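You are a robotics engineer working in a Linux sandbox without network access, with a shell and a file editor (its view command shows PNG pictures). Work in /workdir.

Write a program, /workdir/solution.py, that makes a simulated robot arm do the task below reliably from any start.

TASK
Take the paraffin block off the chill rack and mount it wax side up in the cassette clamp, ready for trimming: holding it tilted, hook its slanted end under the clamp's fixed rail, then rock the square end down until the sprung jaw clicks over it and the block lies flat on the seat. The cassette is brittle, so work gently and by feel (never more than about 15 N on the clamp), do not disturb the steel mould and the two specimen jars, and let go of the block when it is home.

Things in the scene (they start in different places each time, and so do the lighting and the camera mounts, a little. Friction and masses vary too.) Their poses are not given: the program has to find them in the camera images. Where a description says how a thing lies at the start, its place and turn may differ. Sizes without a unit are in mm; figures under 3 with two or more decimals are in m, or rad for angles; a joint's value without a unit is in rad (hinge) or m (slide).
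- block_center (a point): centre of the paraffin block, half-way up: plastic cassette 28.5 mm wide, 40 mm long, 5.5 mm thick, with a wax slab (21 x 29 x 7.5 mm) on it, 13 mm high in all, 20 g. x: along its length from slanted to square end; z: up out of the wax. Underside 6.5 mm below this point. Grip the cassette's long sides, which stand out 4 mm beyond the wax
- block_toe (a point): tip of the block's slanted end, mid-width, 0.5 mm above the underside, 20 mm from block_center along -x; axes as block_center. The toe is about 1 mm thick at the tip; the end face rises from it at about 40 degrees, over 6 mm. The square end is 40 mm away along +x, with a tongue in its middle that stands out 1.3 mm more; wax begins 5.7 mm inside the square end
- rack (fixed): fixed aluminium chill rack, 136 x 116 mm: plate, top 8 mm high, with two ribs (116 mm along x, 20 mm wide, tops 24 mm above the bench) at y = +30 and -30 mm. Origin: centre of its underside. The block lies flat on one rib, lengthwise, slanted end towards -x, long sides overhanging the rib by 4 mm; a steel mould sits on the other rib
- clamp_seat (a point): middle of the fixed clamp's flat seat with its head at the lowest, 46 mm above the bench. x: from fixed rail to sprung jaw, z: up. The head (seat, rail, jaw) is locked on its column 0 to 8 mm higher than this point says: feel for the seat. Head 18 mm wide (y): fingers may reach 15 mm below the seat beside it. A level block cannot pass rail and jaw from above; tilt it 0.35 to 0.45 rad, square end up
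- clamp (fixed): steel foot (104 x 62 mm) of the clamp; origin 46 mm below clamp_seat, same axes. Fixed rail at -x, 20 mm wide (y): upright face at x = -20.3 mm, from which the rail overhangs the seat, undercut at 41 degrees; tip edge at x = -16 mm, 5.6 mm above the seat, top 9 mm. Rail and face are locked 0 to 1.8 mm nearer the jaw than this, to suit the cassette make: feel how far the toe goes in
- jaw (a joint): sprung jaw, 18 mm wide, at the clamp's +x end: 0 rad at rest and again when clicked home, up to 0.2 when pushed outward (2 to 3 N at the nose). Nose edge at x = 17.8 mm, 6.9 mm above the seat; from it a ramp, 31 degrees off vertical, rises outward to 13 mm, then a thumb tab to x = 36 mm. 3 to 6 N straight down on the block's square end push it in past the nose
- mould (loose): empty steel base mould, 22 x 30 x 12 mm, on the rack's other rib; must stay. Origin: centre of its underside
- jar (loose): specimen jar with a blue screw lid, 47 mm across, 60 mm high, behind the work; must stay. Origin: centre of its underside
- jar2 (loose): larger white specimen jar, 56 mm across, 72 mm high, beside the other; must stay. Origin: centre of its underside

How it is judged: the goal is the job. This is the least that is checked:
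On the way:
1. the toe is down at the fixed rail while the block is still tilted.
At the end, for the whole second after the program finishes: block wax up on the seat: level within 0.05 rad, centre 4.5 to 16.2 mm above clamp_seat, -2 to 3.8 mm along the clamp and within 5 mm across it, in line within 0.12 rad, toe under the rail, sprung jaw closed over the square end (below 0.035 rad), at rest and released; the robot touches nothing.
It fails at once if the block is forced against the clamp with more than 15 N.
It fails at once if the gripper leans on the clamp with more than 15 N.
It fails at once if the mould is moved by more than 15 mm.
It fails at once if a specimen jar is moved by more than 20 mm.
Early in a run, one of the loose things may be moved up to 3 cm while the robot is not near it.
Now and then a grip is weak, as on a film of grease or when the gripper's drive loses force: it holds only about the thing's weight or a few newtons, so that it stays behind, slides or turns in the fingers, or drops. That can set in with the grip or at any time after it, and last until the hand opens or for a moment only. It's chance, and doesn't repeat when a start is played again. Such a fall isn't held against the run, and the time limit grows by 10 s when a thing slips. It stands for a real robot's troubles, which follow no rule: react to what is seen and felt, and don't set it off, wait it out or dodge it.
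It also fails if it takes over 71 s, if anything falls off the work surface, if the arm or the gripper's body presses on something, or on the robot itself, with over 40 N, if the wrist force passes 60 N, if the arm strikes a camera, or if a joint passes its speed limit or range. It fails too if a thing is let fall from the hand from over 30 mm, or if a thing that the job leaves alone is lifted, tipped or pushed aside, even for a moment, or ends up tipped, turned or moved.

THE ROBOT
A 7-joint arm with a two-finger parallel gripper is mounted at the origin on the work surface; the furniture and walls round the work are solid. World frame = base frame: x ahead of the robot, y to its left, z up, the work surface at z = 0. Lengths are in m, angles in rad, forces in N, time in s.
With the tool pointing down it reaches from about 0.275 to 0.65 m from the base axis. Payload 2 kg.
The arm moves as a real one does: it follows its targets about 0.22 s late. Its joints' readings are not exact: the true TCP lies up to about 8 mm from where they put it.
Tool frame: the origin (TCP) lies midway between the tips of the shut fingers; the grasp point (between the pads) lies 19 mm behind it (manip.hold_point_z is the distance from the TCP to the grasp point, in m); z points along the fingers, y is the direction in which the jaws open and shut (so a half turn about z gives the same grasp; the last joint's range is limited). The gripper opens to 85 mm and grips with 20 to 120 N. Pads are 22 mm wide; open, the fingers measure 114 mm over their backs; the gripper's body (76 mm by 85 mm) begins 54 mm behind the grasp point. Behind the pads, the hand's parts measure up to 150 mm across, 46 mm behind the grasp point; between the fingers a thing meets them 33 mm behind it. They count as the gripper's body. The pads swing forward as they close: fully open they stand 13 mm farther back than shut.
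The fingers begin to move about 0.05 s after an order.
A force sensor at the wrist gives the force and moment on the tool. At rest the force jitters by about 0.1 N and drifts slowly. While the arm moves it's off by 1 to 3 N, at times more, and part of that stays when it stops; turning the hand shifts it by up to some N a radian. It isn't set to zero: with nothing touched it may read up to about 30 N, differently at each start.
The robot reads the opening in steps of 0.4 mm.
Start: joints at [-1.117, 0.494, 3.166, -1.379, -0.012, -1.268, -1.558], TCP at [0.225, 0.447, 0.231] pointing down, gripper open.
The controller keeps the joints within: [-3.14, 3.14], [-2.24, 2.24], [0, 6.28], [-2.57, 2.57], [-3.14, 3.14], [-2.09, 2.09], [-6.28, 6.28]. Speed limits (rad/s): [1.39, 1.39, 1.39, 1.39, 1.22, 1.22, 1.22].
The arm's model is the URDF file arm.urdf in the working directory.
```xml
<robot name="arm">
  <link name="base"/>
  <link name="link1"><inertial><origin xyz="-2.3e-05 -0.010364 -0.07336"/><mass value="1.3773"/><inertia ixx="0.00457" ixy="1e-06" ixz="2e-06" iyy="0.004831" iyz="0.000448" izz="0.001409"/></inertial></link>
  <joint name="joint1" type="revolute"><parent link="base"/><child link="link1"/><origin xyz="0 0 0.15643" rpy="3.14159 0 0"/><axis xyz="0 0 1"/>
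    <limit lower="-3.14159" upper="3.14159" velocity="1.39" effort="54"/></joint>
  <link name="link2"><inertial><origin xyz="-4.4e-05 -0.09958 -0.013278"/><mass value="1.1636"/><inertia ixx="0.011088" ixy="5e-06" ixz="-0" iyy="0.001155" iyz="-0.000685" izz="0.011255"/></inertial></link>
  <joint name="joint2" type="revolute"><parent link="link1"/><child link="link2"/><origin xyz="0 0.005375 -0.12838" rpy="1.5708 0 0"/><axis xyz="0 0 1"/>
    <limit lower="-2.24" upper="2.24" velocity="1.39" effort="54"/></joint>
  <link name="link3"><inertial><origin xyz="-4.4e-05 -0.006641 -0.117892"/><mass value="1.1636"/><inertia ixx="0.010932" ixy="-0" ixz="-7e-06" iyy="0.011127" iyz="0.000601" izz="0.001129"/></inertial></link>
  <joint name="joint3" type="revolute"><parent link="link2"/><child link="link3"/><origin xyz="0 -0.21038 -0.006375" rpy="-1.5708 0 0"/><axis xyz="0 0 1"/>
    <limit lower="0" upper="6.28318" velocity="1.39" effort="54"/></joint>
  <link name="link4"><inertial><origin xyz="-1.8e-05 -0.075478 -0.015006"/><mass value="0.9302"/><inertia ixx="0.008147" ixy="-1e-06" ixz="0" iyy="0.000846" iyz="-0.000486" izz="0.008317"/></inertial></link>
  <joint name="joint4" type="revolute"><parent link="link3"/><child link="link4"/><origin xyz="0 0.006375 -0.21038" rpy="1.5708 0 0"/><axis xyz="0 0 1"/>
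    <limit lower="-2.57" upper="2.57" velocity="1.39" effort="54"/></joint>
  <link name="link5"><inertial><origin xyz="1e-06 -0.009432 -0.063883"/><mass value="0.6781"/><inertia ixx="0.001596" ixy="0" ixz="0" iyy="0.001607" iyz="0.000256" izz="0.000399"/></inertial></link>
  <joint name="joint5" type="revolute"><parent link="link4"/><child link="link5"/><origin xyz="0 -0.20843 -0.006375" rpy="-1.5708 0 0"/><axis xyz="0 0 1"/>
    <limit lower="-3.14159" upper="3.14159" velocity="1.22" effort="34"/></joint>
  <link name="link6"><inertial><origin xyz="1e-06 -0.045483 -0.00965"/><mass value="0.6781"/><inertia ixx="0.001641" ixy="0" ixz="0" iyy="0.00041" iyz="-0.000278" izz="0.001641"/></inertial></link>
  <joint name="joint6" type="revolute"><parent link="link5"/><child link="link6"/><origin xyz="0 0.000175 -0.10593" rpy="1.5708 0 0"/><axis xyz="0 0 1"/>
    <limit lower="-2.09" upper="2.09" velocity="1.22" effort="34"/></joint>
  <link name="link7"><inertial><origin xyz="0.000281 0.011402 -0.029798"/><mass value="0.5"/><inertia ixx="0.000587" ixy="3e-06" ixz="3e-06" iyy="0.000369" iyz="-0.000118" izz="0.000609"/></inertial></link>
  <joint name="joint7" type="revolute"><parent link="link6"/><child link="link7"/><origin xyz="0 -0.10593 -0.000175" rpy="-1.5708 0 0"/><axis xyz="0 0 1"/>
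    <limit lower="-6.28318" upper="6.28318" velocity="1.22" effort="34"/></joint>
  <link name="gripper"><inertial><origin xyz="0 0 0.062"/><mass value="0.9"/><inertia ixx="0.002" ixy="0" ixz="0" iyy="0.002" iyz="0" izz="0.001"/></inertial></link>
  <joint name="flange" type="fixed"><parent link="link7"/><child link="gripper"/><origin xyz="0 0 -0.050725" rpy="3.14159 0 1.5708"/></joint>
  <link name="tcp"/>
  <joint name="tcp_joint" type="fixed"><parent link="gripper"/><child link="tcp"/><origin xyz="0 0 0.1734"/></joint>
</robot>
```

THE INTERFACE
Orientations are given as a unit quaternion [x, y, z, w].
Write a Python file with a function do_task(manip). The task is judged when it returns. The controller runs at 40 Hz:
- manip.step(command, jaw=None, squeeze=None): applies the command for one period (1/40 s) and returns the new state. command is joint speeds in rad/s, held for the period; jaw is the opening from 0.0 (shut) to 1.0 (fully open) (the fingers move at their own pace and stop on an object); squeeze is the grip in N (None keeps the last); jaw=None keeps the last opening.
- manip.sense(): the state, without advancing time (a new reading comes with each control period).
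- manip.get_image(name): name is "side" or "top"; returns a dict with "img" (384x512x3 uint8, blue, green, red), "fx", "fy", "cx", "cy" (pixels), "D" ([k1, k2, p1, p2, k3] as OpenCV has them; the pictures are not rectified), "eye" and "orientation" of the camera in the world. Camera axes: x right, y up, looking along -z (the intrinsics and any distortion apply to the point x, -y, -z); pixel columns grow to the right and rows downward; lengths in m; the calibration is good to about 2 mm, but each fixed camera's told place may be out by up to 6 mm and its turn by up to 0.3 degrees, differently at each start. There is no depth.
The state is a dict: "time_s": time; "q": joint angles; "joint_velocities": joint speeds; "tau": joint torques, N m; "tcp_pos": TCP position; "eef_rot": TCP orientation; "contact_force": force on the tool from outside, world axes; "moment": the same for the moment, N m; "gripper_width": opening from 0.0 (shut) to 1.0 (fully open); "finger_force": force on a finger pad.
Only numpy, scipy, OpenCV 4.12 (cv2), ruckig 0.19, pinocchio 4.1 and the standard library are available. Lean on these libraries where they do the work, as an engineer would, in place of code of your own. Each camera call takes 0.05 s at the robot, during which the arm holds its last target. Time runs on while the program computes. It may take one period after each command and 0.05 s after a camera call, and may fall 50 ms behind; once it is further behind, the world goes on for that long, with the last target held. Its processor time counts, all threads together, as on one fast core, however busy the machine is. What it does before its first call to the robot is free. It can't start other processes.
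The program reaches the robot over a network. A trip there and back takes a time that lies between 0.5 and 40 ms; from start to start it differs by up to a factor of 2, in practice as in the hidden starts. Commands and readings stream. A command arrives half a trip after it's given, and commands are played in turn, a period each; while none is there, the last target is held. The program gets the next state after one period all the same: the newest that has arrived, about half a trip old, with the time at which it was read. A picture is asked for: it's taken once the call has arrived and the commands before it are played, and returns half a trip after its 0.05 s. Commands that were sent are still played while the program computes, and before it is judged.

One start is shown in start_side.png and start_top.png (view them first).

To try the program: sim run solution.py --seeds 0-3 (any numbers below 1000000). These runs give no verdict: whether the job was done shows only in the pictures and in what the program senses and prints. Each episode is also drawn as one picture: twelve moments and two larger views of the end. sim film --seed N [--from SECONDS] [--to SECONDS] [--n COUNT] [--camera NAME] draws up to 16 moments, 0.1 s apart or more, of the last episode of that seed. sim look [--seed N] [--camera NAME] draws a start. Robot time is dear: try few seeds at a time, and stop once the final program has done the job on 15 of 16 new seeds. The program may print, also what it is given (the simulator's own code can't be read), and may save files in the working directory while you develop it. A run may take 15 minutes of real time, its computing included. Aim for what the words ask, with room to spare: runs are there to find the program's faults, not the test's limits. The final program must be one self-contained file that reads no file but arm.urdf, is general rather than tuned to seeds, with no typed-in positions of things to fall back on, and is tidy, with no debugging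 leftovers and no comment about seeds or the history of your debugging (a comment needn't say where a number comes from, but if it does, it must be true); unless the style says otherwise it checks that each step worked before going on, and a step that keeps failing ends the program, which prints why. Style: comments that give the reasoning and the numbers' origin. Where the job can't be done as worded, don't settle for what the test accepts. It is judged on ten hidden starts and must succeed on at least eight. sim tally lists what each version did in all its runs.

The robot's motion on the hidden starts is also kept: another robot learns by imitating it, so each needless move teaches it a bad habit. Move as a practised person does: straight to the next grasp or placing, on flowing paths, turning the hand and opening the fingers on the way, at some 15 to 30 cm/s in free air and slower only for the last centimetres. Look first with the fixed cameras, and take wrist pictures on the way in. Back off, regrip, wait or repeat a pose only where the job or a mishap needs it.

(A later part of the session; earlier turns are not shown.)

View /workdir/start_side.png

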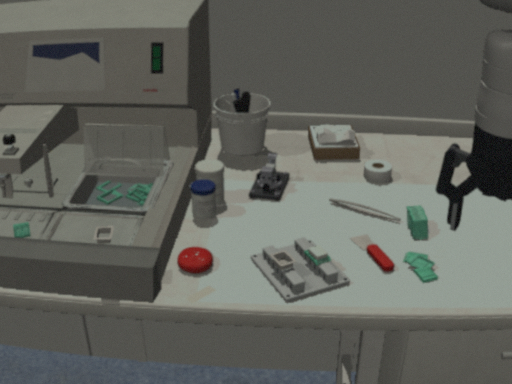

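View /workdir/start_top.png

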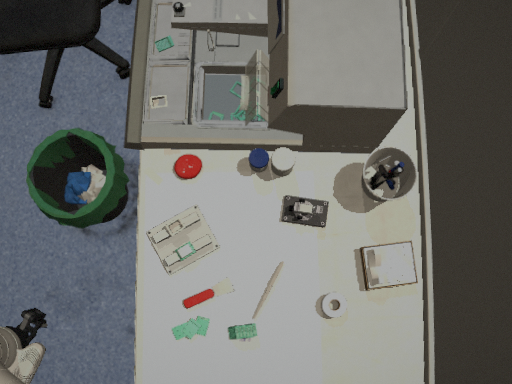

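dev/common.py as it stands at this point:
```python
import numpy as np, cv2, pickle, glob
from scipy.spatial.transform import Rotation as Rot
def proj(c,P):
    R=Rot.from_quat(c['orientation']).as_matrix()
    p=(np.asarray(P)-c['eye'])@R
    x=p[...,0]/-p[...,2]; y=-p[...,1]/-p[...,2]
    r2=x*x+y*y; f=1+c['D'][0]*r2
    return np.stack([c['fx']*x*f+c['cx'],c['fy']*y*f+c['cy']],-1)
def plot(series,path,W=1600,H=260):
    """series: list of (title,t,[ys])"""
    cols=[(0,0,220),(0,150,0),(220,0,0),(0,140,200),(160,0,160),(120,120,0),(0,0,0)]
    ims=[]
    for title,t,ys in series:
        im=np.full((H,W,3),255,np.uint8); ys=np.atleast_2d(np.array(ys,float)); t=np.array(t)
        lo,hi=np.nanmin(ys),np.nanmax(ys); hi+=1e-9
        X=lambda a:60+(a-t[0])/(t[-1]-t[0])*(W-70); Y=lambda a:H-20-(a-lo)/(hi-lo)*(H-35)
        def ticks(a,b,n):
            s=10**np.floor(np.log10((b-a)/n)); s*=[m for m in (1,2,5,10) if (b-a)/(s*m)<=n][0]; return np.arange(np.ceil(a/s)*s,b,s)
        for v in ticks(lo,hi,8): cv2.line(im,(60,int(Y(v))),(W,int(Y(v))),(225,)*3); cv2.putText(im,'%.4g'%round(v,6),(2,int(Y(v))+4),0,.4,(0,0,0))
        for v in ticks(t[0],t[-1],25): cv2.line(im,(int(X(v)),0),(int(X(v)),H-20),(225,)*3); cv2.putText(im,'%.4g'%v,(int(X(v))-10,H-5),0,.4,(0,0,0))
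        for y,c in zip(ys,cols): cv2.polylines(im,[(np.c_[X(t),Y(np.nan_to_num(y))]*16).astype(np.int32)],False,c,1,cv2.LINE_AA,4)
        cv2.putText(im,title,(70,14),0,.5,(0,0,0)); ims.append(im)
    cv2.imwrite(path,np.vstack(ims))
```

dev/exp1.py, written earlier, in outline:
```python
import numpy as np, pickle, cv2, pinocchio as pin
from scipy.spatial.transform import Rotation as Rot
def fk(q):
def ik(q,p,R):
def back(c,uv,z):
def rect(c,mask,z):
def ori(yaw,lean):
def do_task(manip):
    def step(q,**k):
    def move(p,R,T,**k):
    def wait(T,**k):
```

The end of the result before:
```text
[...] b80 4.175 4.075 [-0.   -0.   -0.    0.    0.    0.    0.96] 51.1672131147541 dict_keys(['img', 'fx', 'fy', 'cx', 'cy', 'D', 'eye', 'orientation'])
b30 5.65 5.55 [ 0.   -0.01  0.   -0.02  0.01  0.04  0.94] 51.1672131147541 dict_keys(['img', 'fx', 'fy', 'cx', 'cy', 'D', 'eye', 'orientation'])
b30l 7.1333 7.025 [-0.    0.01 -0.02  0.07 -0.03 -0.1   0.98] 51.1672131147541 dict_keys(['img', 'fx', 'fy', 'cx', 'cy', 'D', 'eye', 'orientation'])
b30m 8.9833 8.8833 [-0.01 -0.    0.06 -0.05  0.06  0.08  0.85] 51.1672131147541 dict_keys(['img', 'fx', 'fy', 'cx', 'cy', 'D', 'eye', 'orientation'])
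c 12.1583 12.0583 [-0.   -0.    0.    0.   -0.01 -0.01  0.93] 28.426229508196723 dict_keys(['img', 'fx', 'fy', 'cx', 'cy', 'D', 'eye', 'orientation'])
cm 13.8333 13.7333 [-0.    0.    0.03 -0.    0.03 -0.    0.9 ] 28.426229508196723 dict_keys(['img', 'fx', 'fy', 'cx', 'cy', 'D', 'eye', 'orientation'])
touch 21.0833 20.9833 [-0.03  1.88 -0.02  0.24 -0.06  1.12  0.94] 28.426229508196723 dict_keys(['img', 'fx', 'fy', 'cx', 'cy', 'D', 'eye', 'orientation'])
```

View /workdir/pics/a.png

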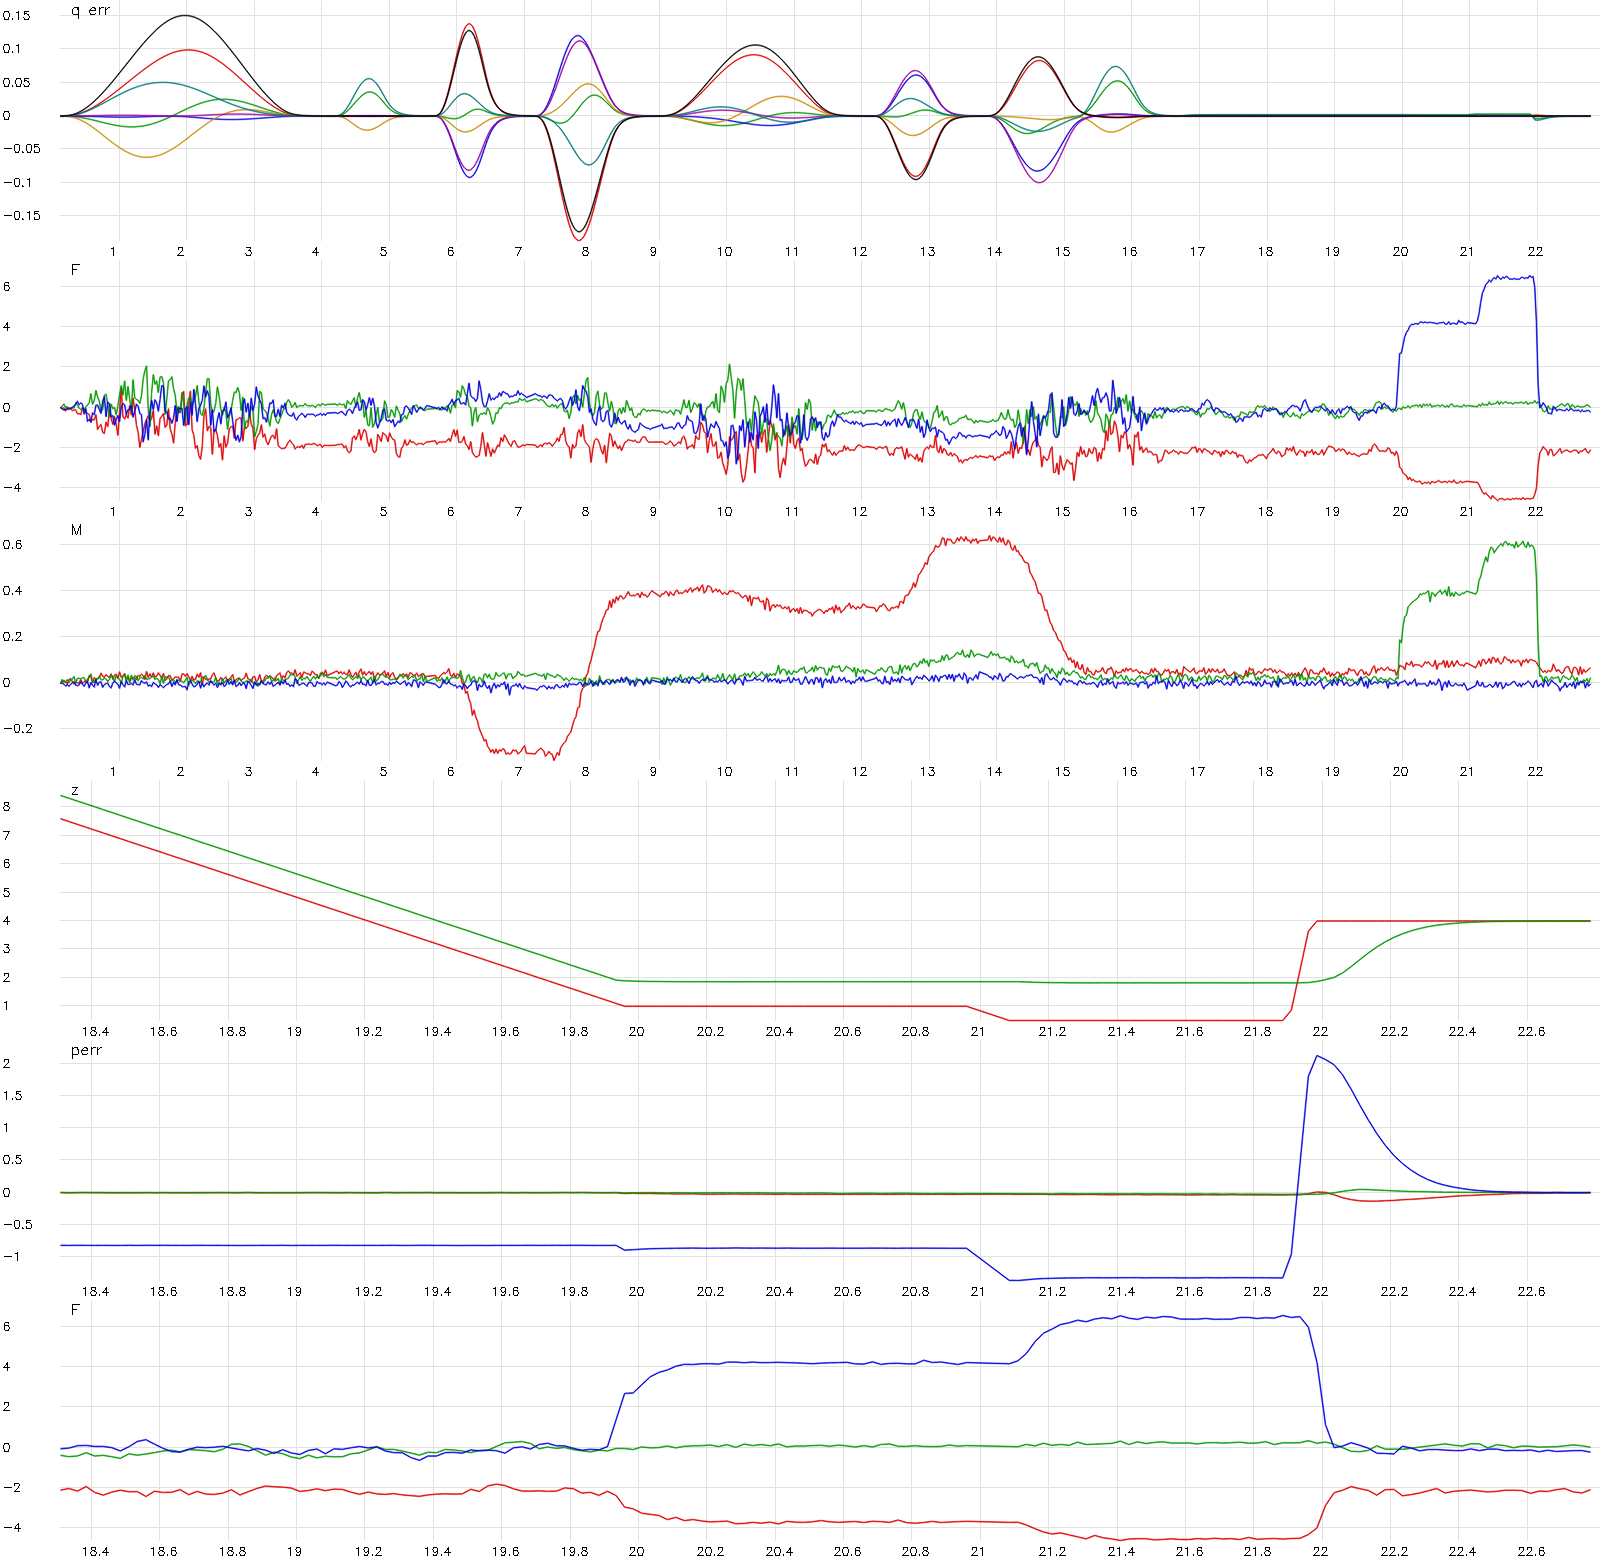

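```bash
cd /workdir; cat > dev/hand.py <<'E'
import sys; sys.path.insert(0,'dev')
from common import *
def prism(poly,hx):
    return np.array([[s*hx,y,z] for y,z in poly for s in (-1,1)],float)
def bar(a,b,r,hx):
    a=np.array(a);b=np.array(b)
    ang=np.arange(8)*np.pi/4+np.arctan2(*(b-a)[::-1]); c=r*np.c_[np.cos(ang),np.sin(ang)]
    return prism(np.vstack([a+c,b+c]),hx)
def hand(width,P=None):
    w=width/2; dy=w-5.7; dz=np.sqrt(57.5**2-dy**2)
    base=np.array([13.2,-101.7]); j=base+[dy,dz]; tip=j[1]+44.5
    k=j+[18,-6.5]; e=k-[dy,dz]
    th=np.arctan2(44,37)-np.arctan2(dz,dy)
    d0=np.array([30.6,-107.7]); c,s=np.cos(-th),np.sin(-th); e=d0+[31.5*c+4*s,31.5*s-4*c]
    parts=[prism([(w,tip),(w+7,tip),(w,tip-37.5),(w+7,tip-37.5)],11),
           prism([(w+7,tip-4),(w+13,tip-6),(w+7,tip-42),(w+14,tip-42)],7.5),
           bar(j,k,6,13.5),bar(base,j,6,19.5),bar(k,e,6,7),bar(d0,e,7,12)]
    parts+=[p*[1,-1,1] for p in parts]
    a=np.arange(16)*np.pi/8
    parts.append(np.array([[37.5*np.cos(t),37.5*np.sin(t),z] for t in a for z in (-170,-140)]))
    parts.append(np.vstack([prism([(-42,-140),(42,-140),(-40,-105),(40,-105)],28),prism([(-20,-88),(20,-88)],28)]))
    return [p*1e-3 for p in parts]
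if __name__=='__main__':
  for f,o in zip(['data/e1_0.3107.pkl','data/e1_0.3105.pkl'],'ab'):
    d=pickle.load(open(f,'rb')); rows=[]
    for p,n in [(d['pics'][i],n) for i,n in [(0,'top'),(0,'side'),(2,'side'),(3,'side'),(4,'side'),(5,'side'),(6,'side'),(3,'top'),(4,'top')]]:
            R=Rot.from_quat(p['s']['eef_rot']).as_matrix(); t=p['s']['tcp_pos']
            uv=proj(p[n],t); im=cv2.copyMakeBorder(p[n]['img'],100,100,100,100,0)
            u,v=np.round(uv).astype(int)+100; S=6; v0=v-(75 if n=='side' else 55)
            c=cv2.resize(im[v0:v0+90,u-50:u+50],None,fx=S,fy=S,interpolation=cv2.INTER_CUBIC)
            c=(255*(c/200.).clip(0,1)**.7).astype(np.uint8)
            for part in hand(p['s']['gripper_width']*85):
                x=(proj(p[n],part@R.T+t)+100-[u-50,v0]+.5)*S-.5
                cv2.polylines(c,[cv2.convexHull(x.astype(np.int32))],True,(0,0,255),1)
            rows.append(c)
    cv2.imwrite(f'pics/{o}.png',np.vstack([np.hstack(rows[i*3:i*3+3]) for i in range(3)]))
E
python3 dev/hand.py
```

View /workdir/pics/a.png

View /workdir/pics/b.png

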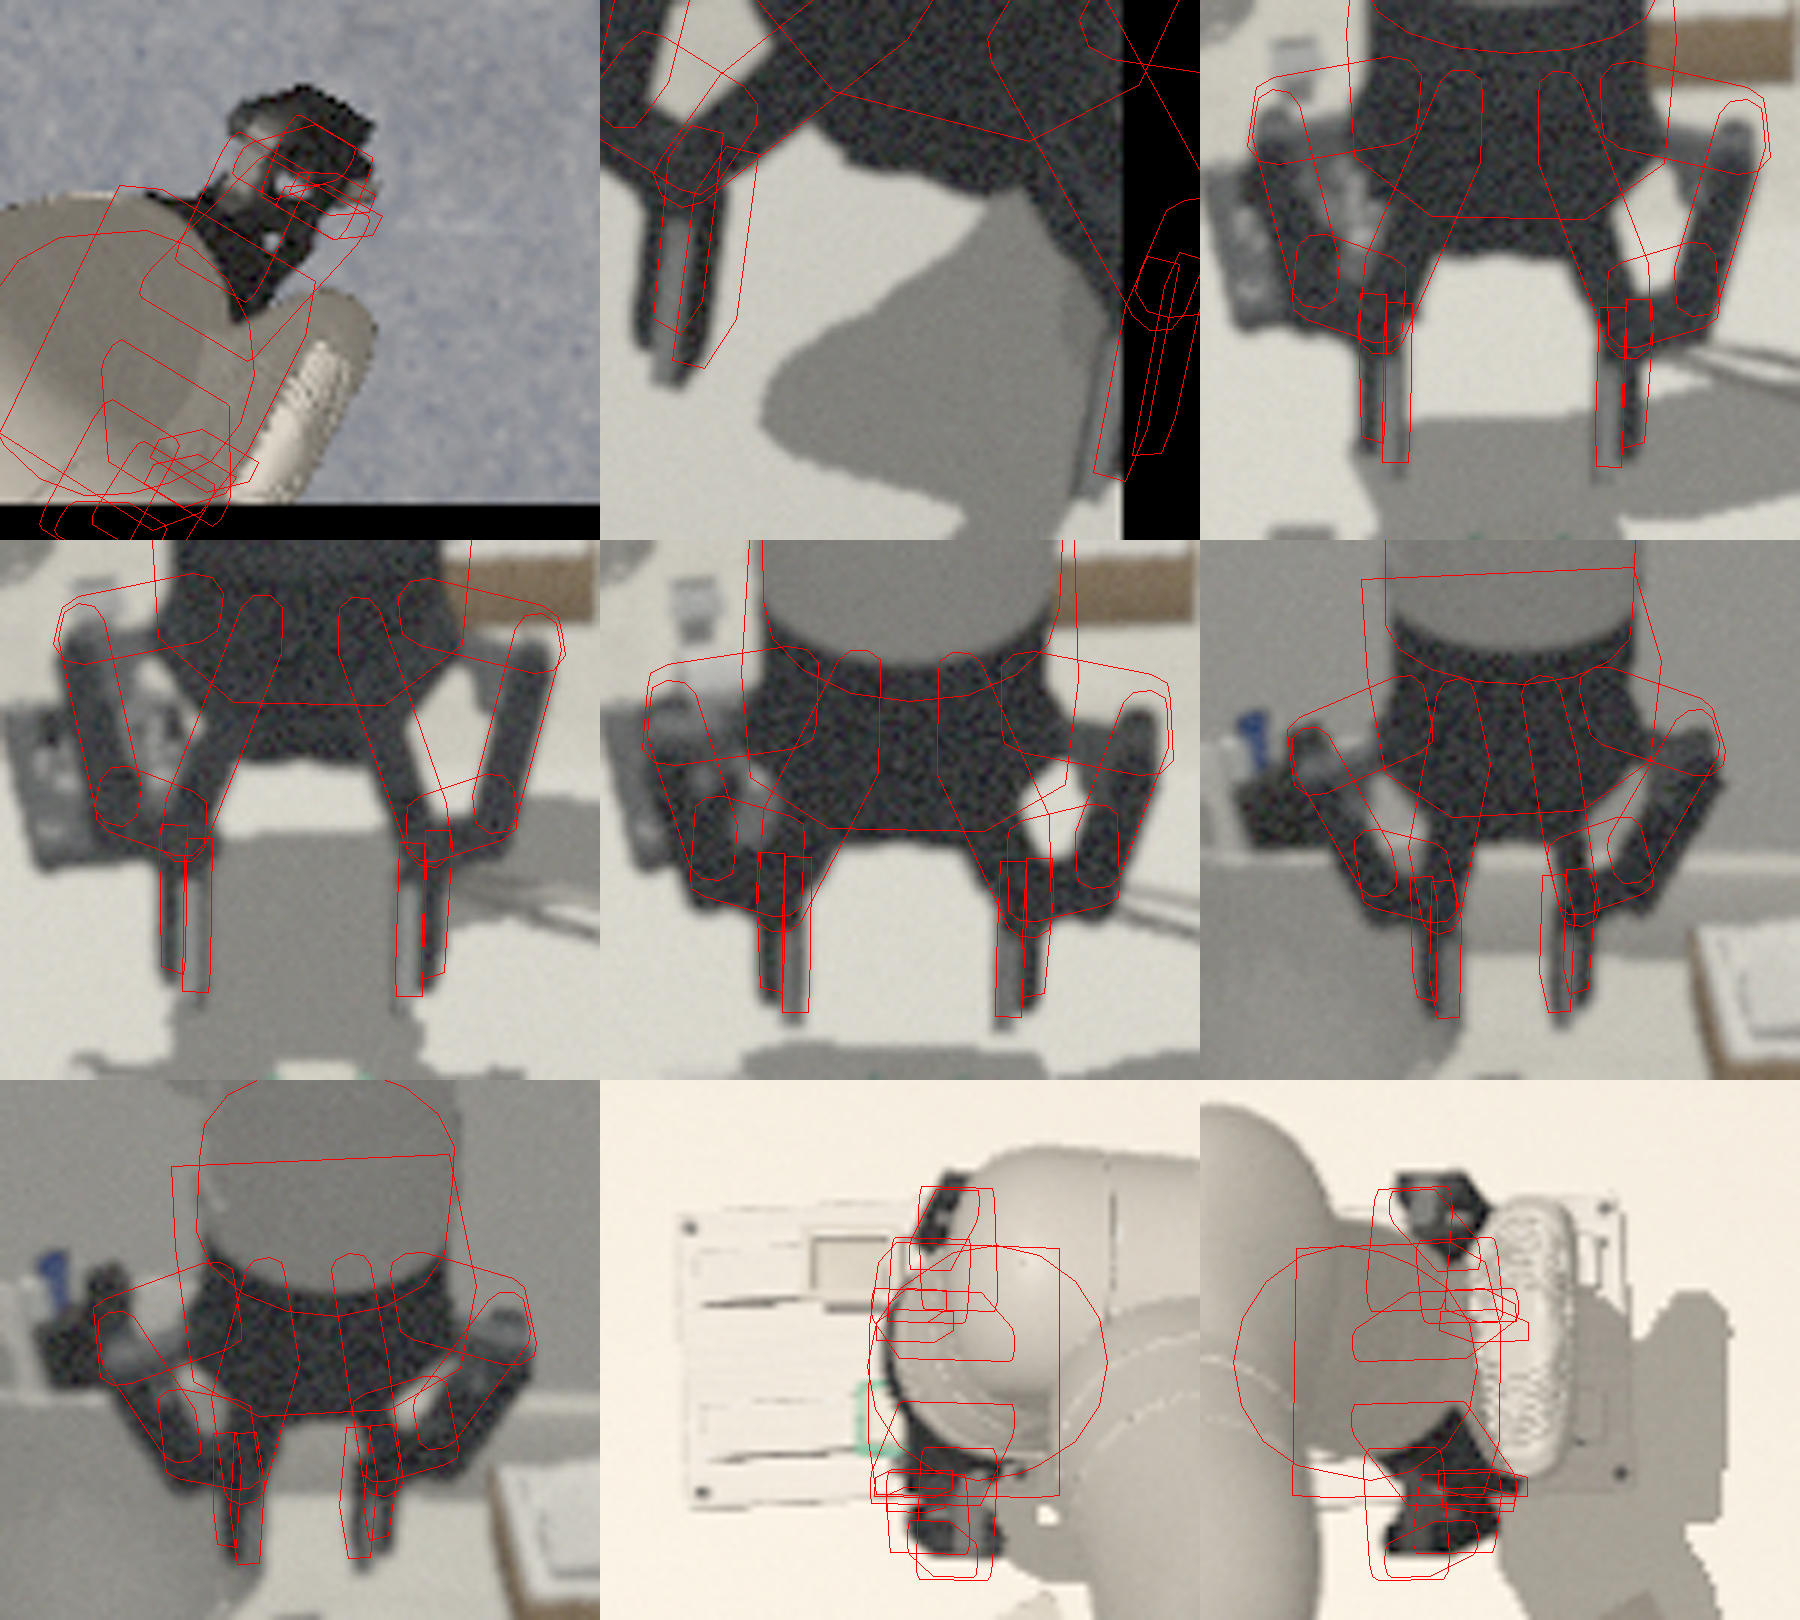

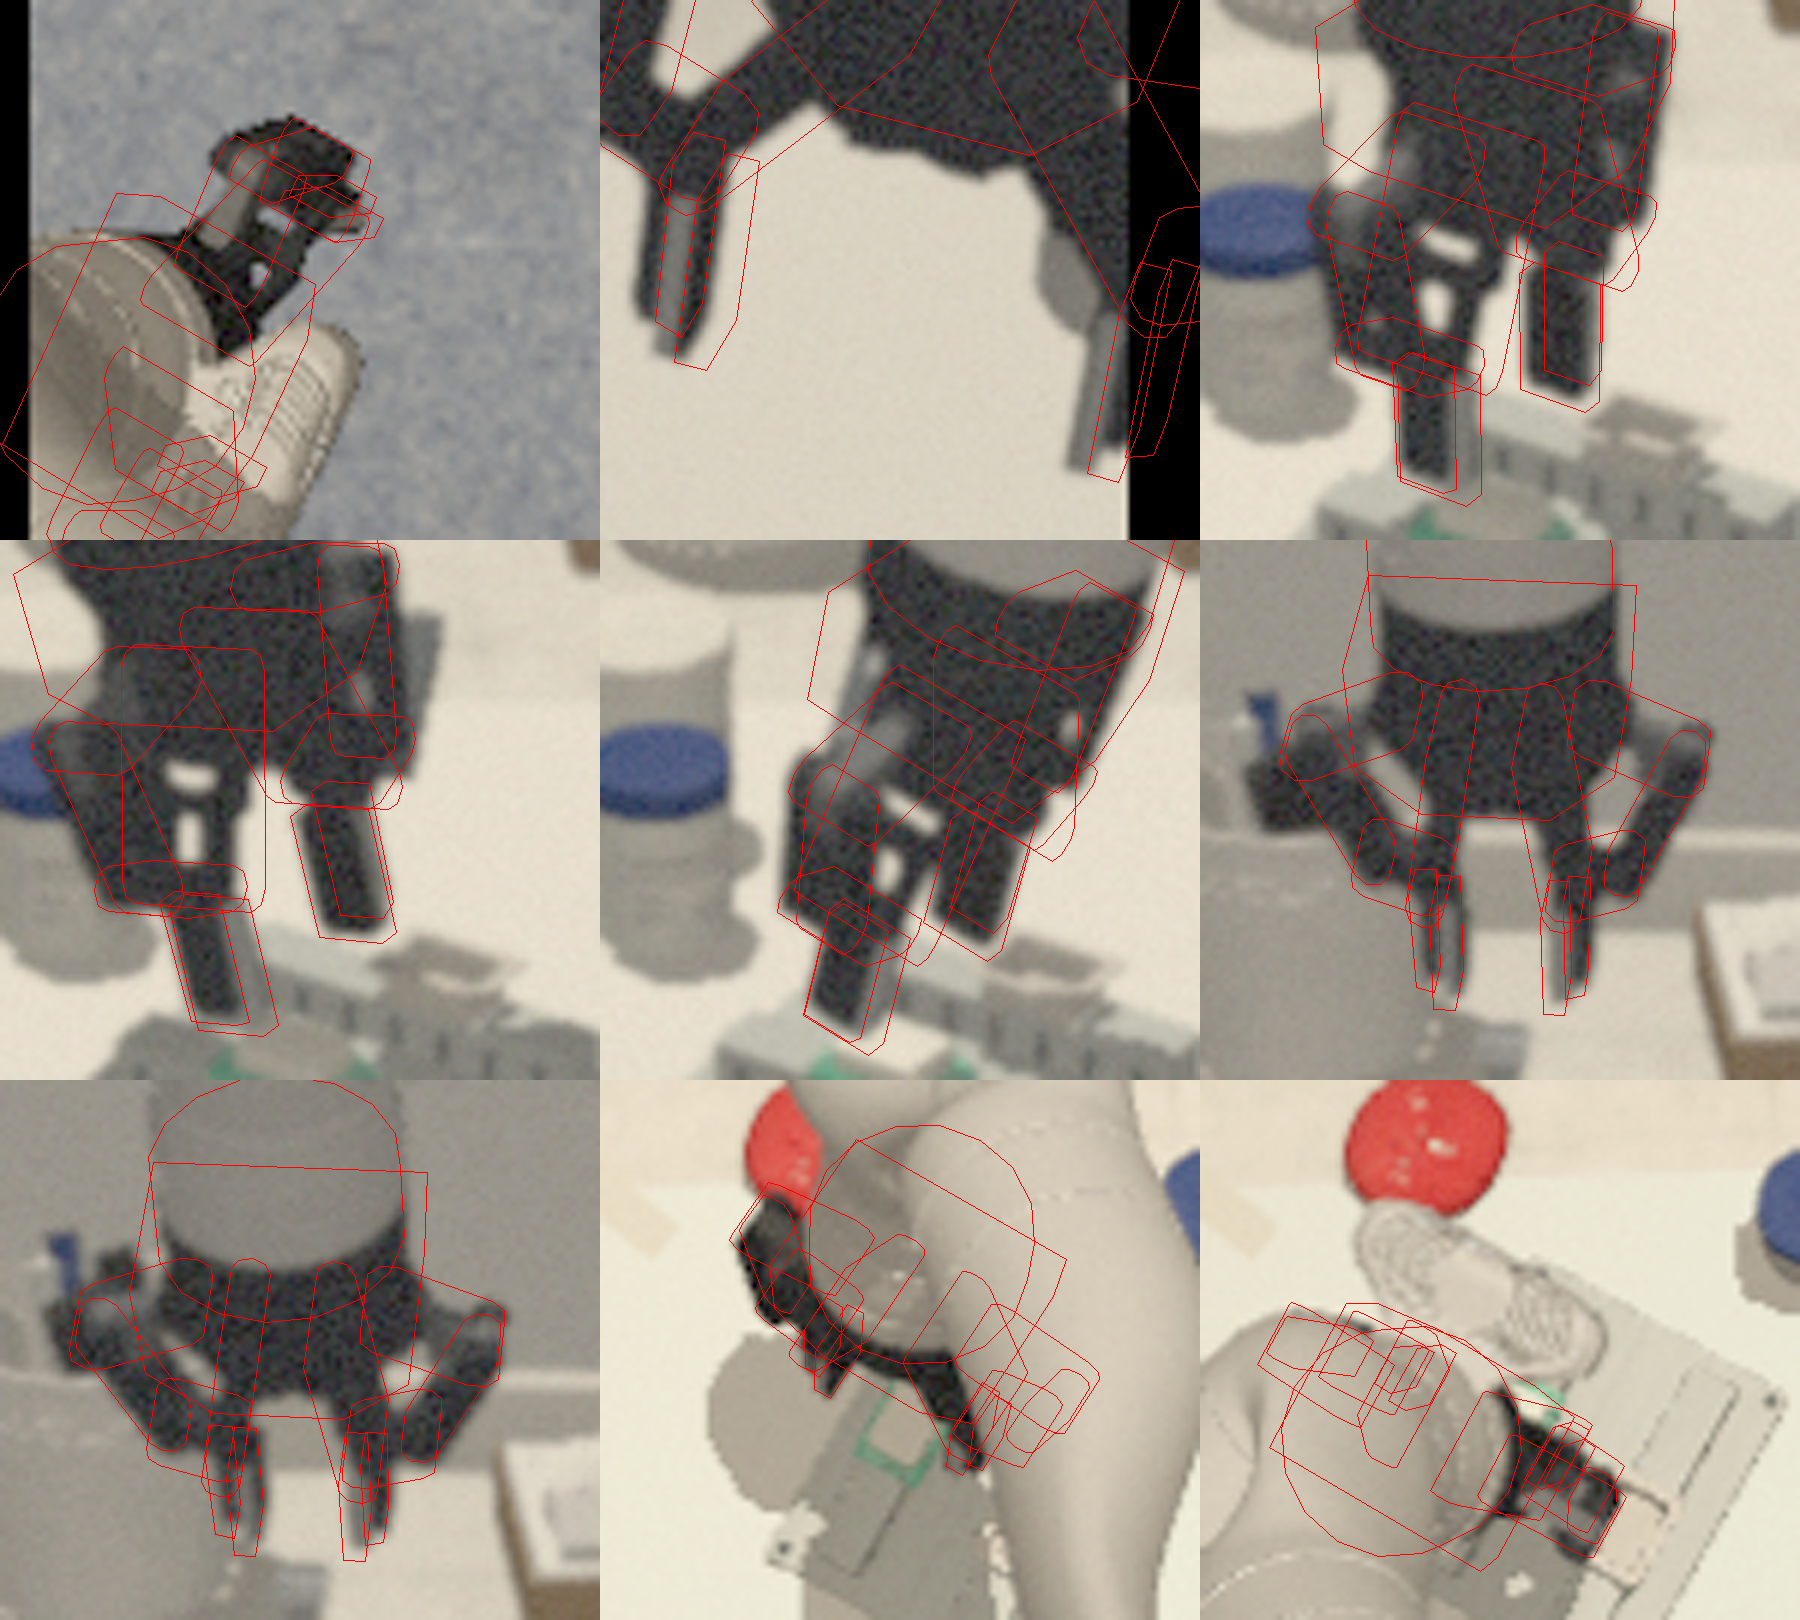

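```bash
cd /workdir; sed -i '/print/d; /for n in (.top.,.side.):$/{x;s/^/x/;/xx/{x;d};x}' dev/grab.py; sed -i 's/range(3)/range(1)/' dev/grab.py; cat dev/grab.py; sim run dev/grab.py --seeds 4-13 | grep -c ran;  sim run dev/grab.py --seeds 20-25 | grep -c ran
cat > dev/d2.py <<'E'
import sys; sys.path.insert(0,'dev')
from common import *
from exp1 import *
d=pickle.load(open('data/e1_0.3107.pkl','rb')); L=d['log']
g=lambda k:np.array([l[k] for l in L]); t=g('time_s'); q=g('q'); v=g('joint_velocities'); a=np.gradient(v,t,axis=0); tau=g('tau')
r=np.array([pin.rnea(M,D,q[i],v[i],a[i]*0)-tau[i] for i in range(len(t))])
W=np.array([np.linalg.lstsq(pin.computeFrameJacobian(M,D,q[i],F,pin.LOCAL_WORLD_ALIGNED).T,r[i],rcond=None)[0] for i in range(len(t))])
m=t>16.3
plot([('res',t,r.T),('F',t,W[:,:3].T),('M',t,W[:,3:].T),('F',t[m],W[m,:3].T),('M',t[m],W[m,3:].T)],'pics/a.png')
E
python3 dev/d2.py
```

View /workdir/pics/a.png

```text
import numpy as np, pickle, time, os
def do_task(manip):
    s=manip.sense()
    out={'s':s,'hp':manip.hold_point_z}
    for n in ('top','side'):
        out[n]=[manip.get_image(n) for _ in range(1)]
    k=len([f for f in os.listdir('data') if f.startswith('g')])
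    tag='%.4f'%out['top'][0]['eye'][0]+'%.4f'%out['top'][0]['eye'][1]
    pickle.dump(out,open('data/g_%s.pkl'%tag,'wb'))
10
6
```

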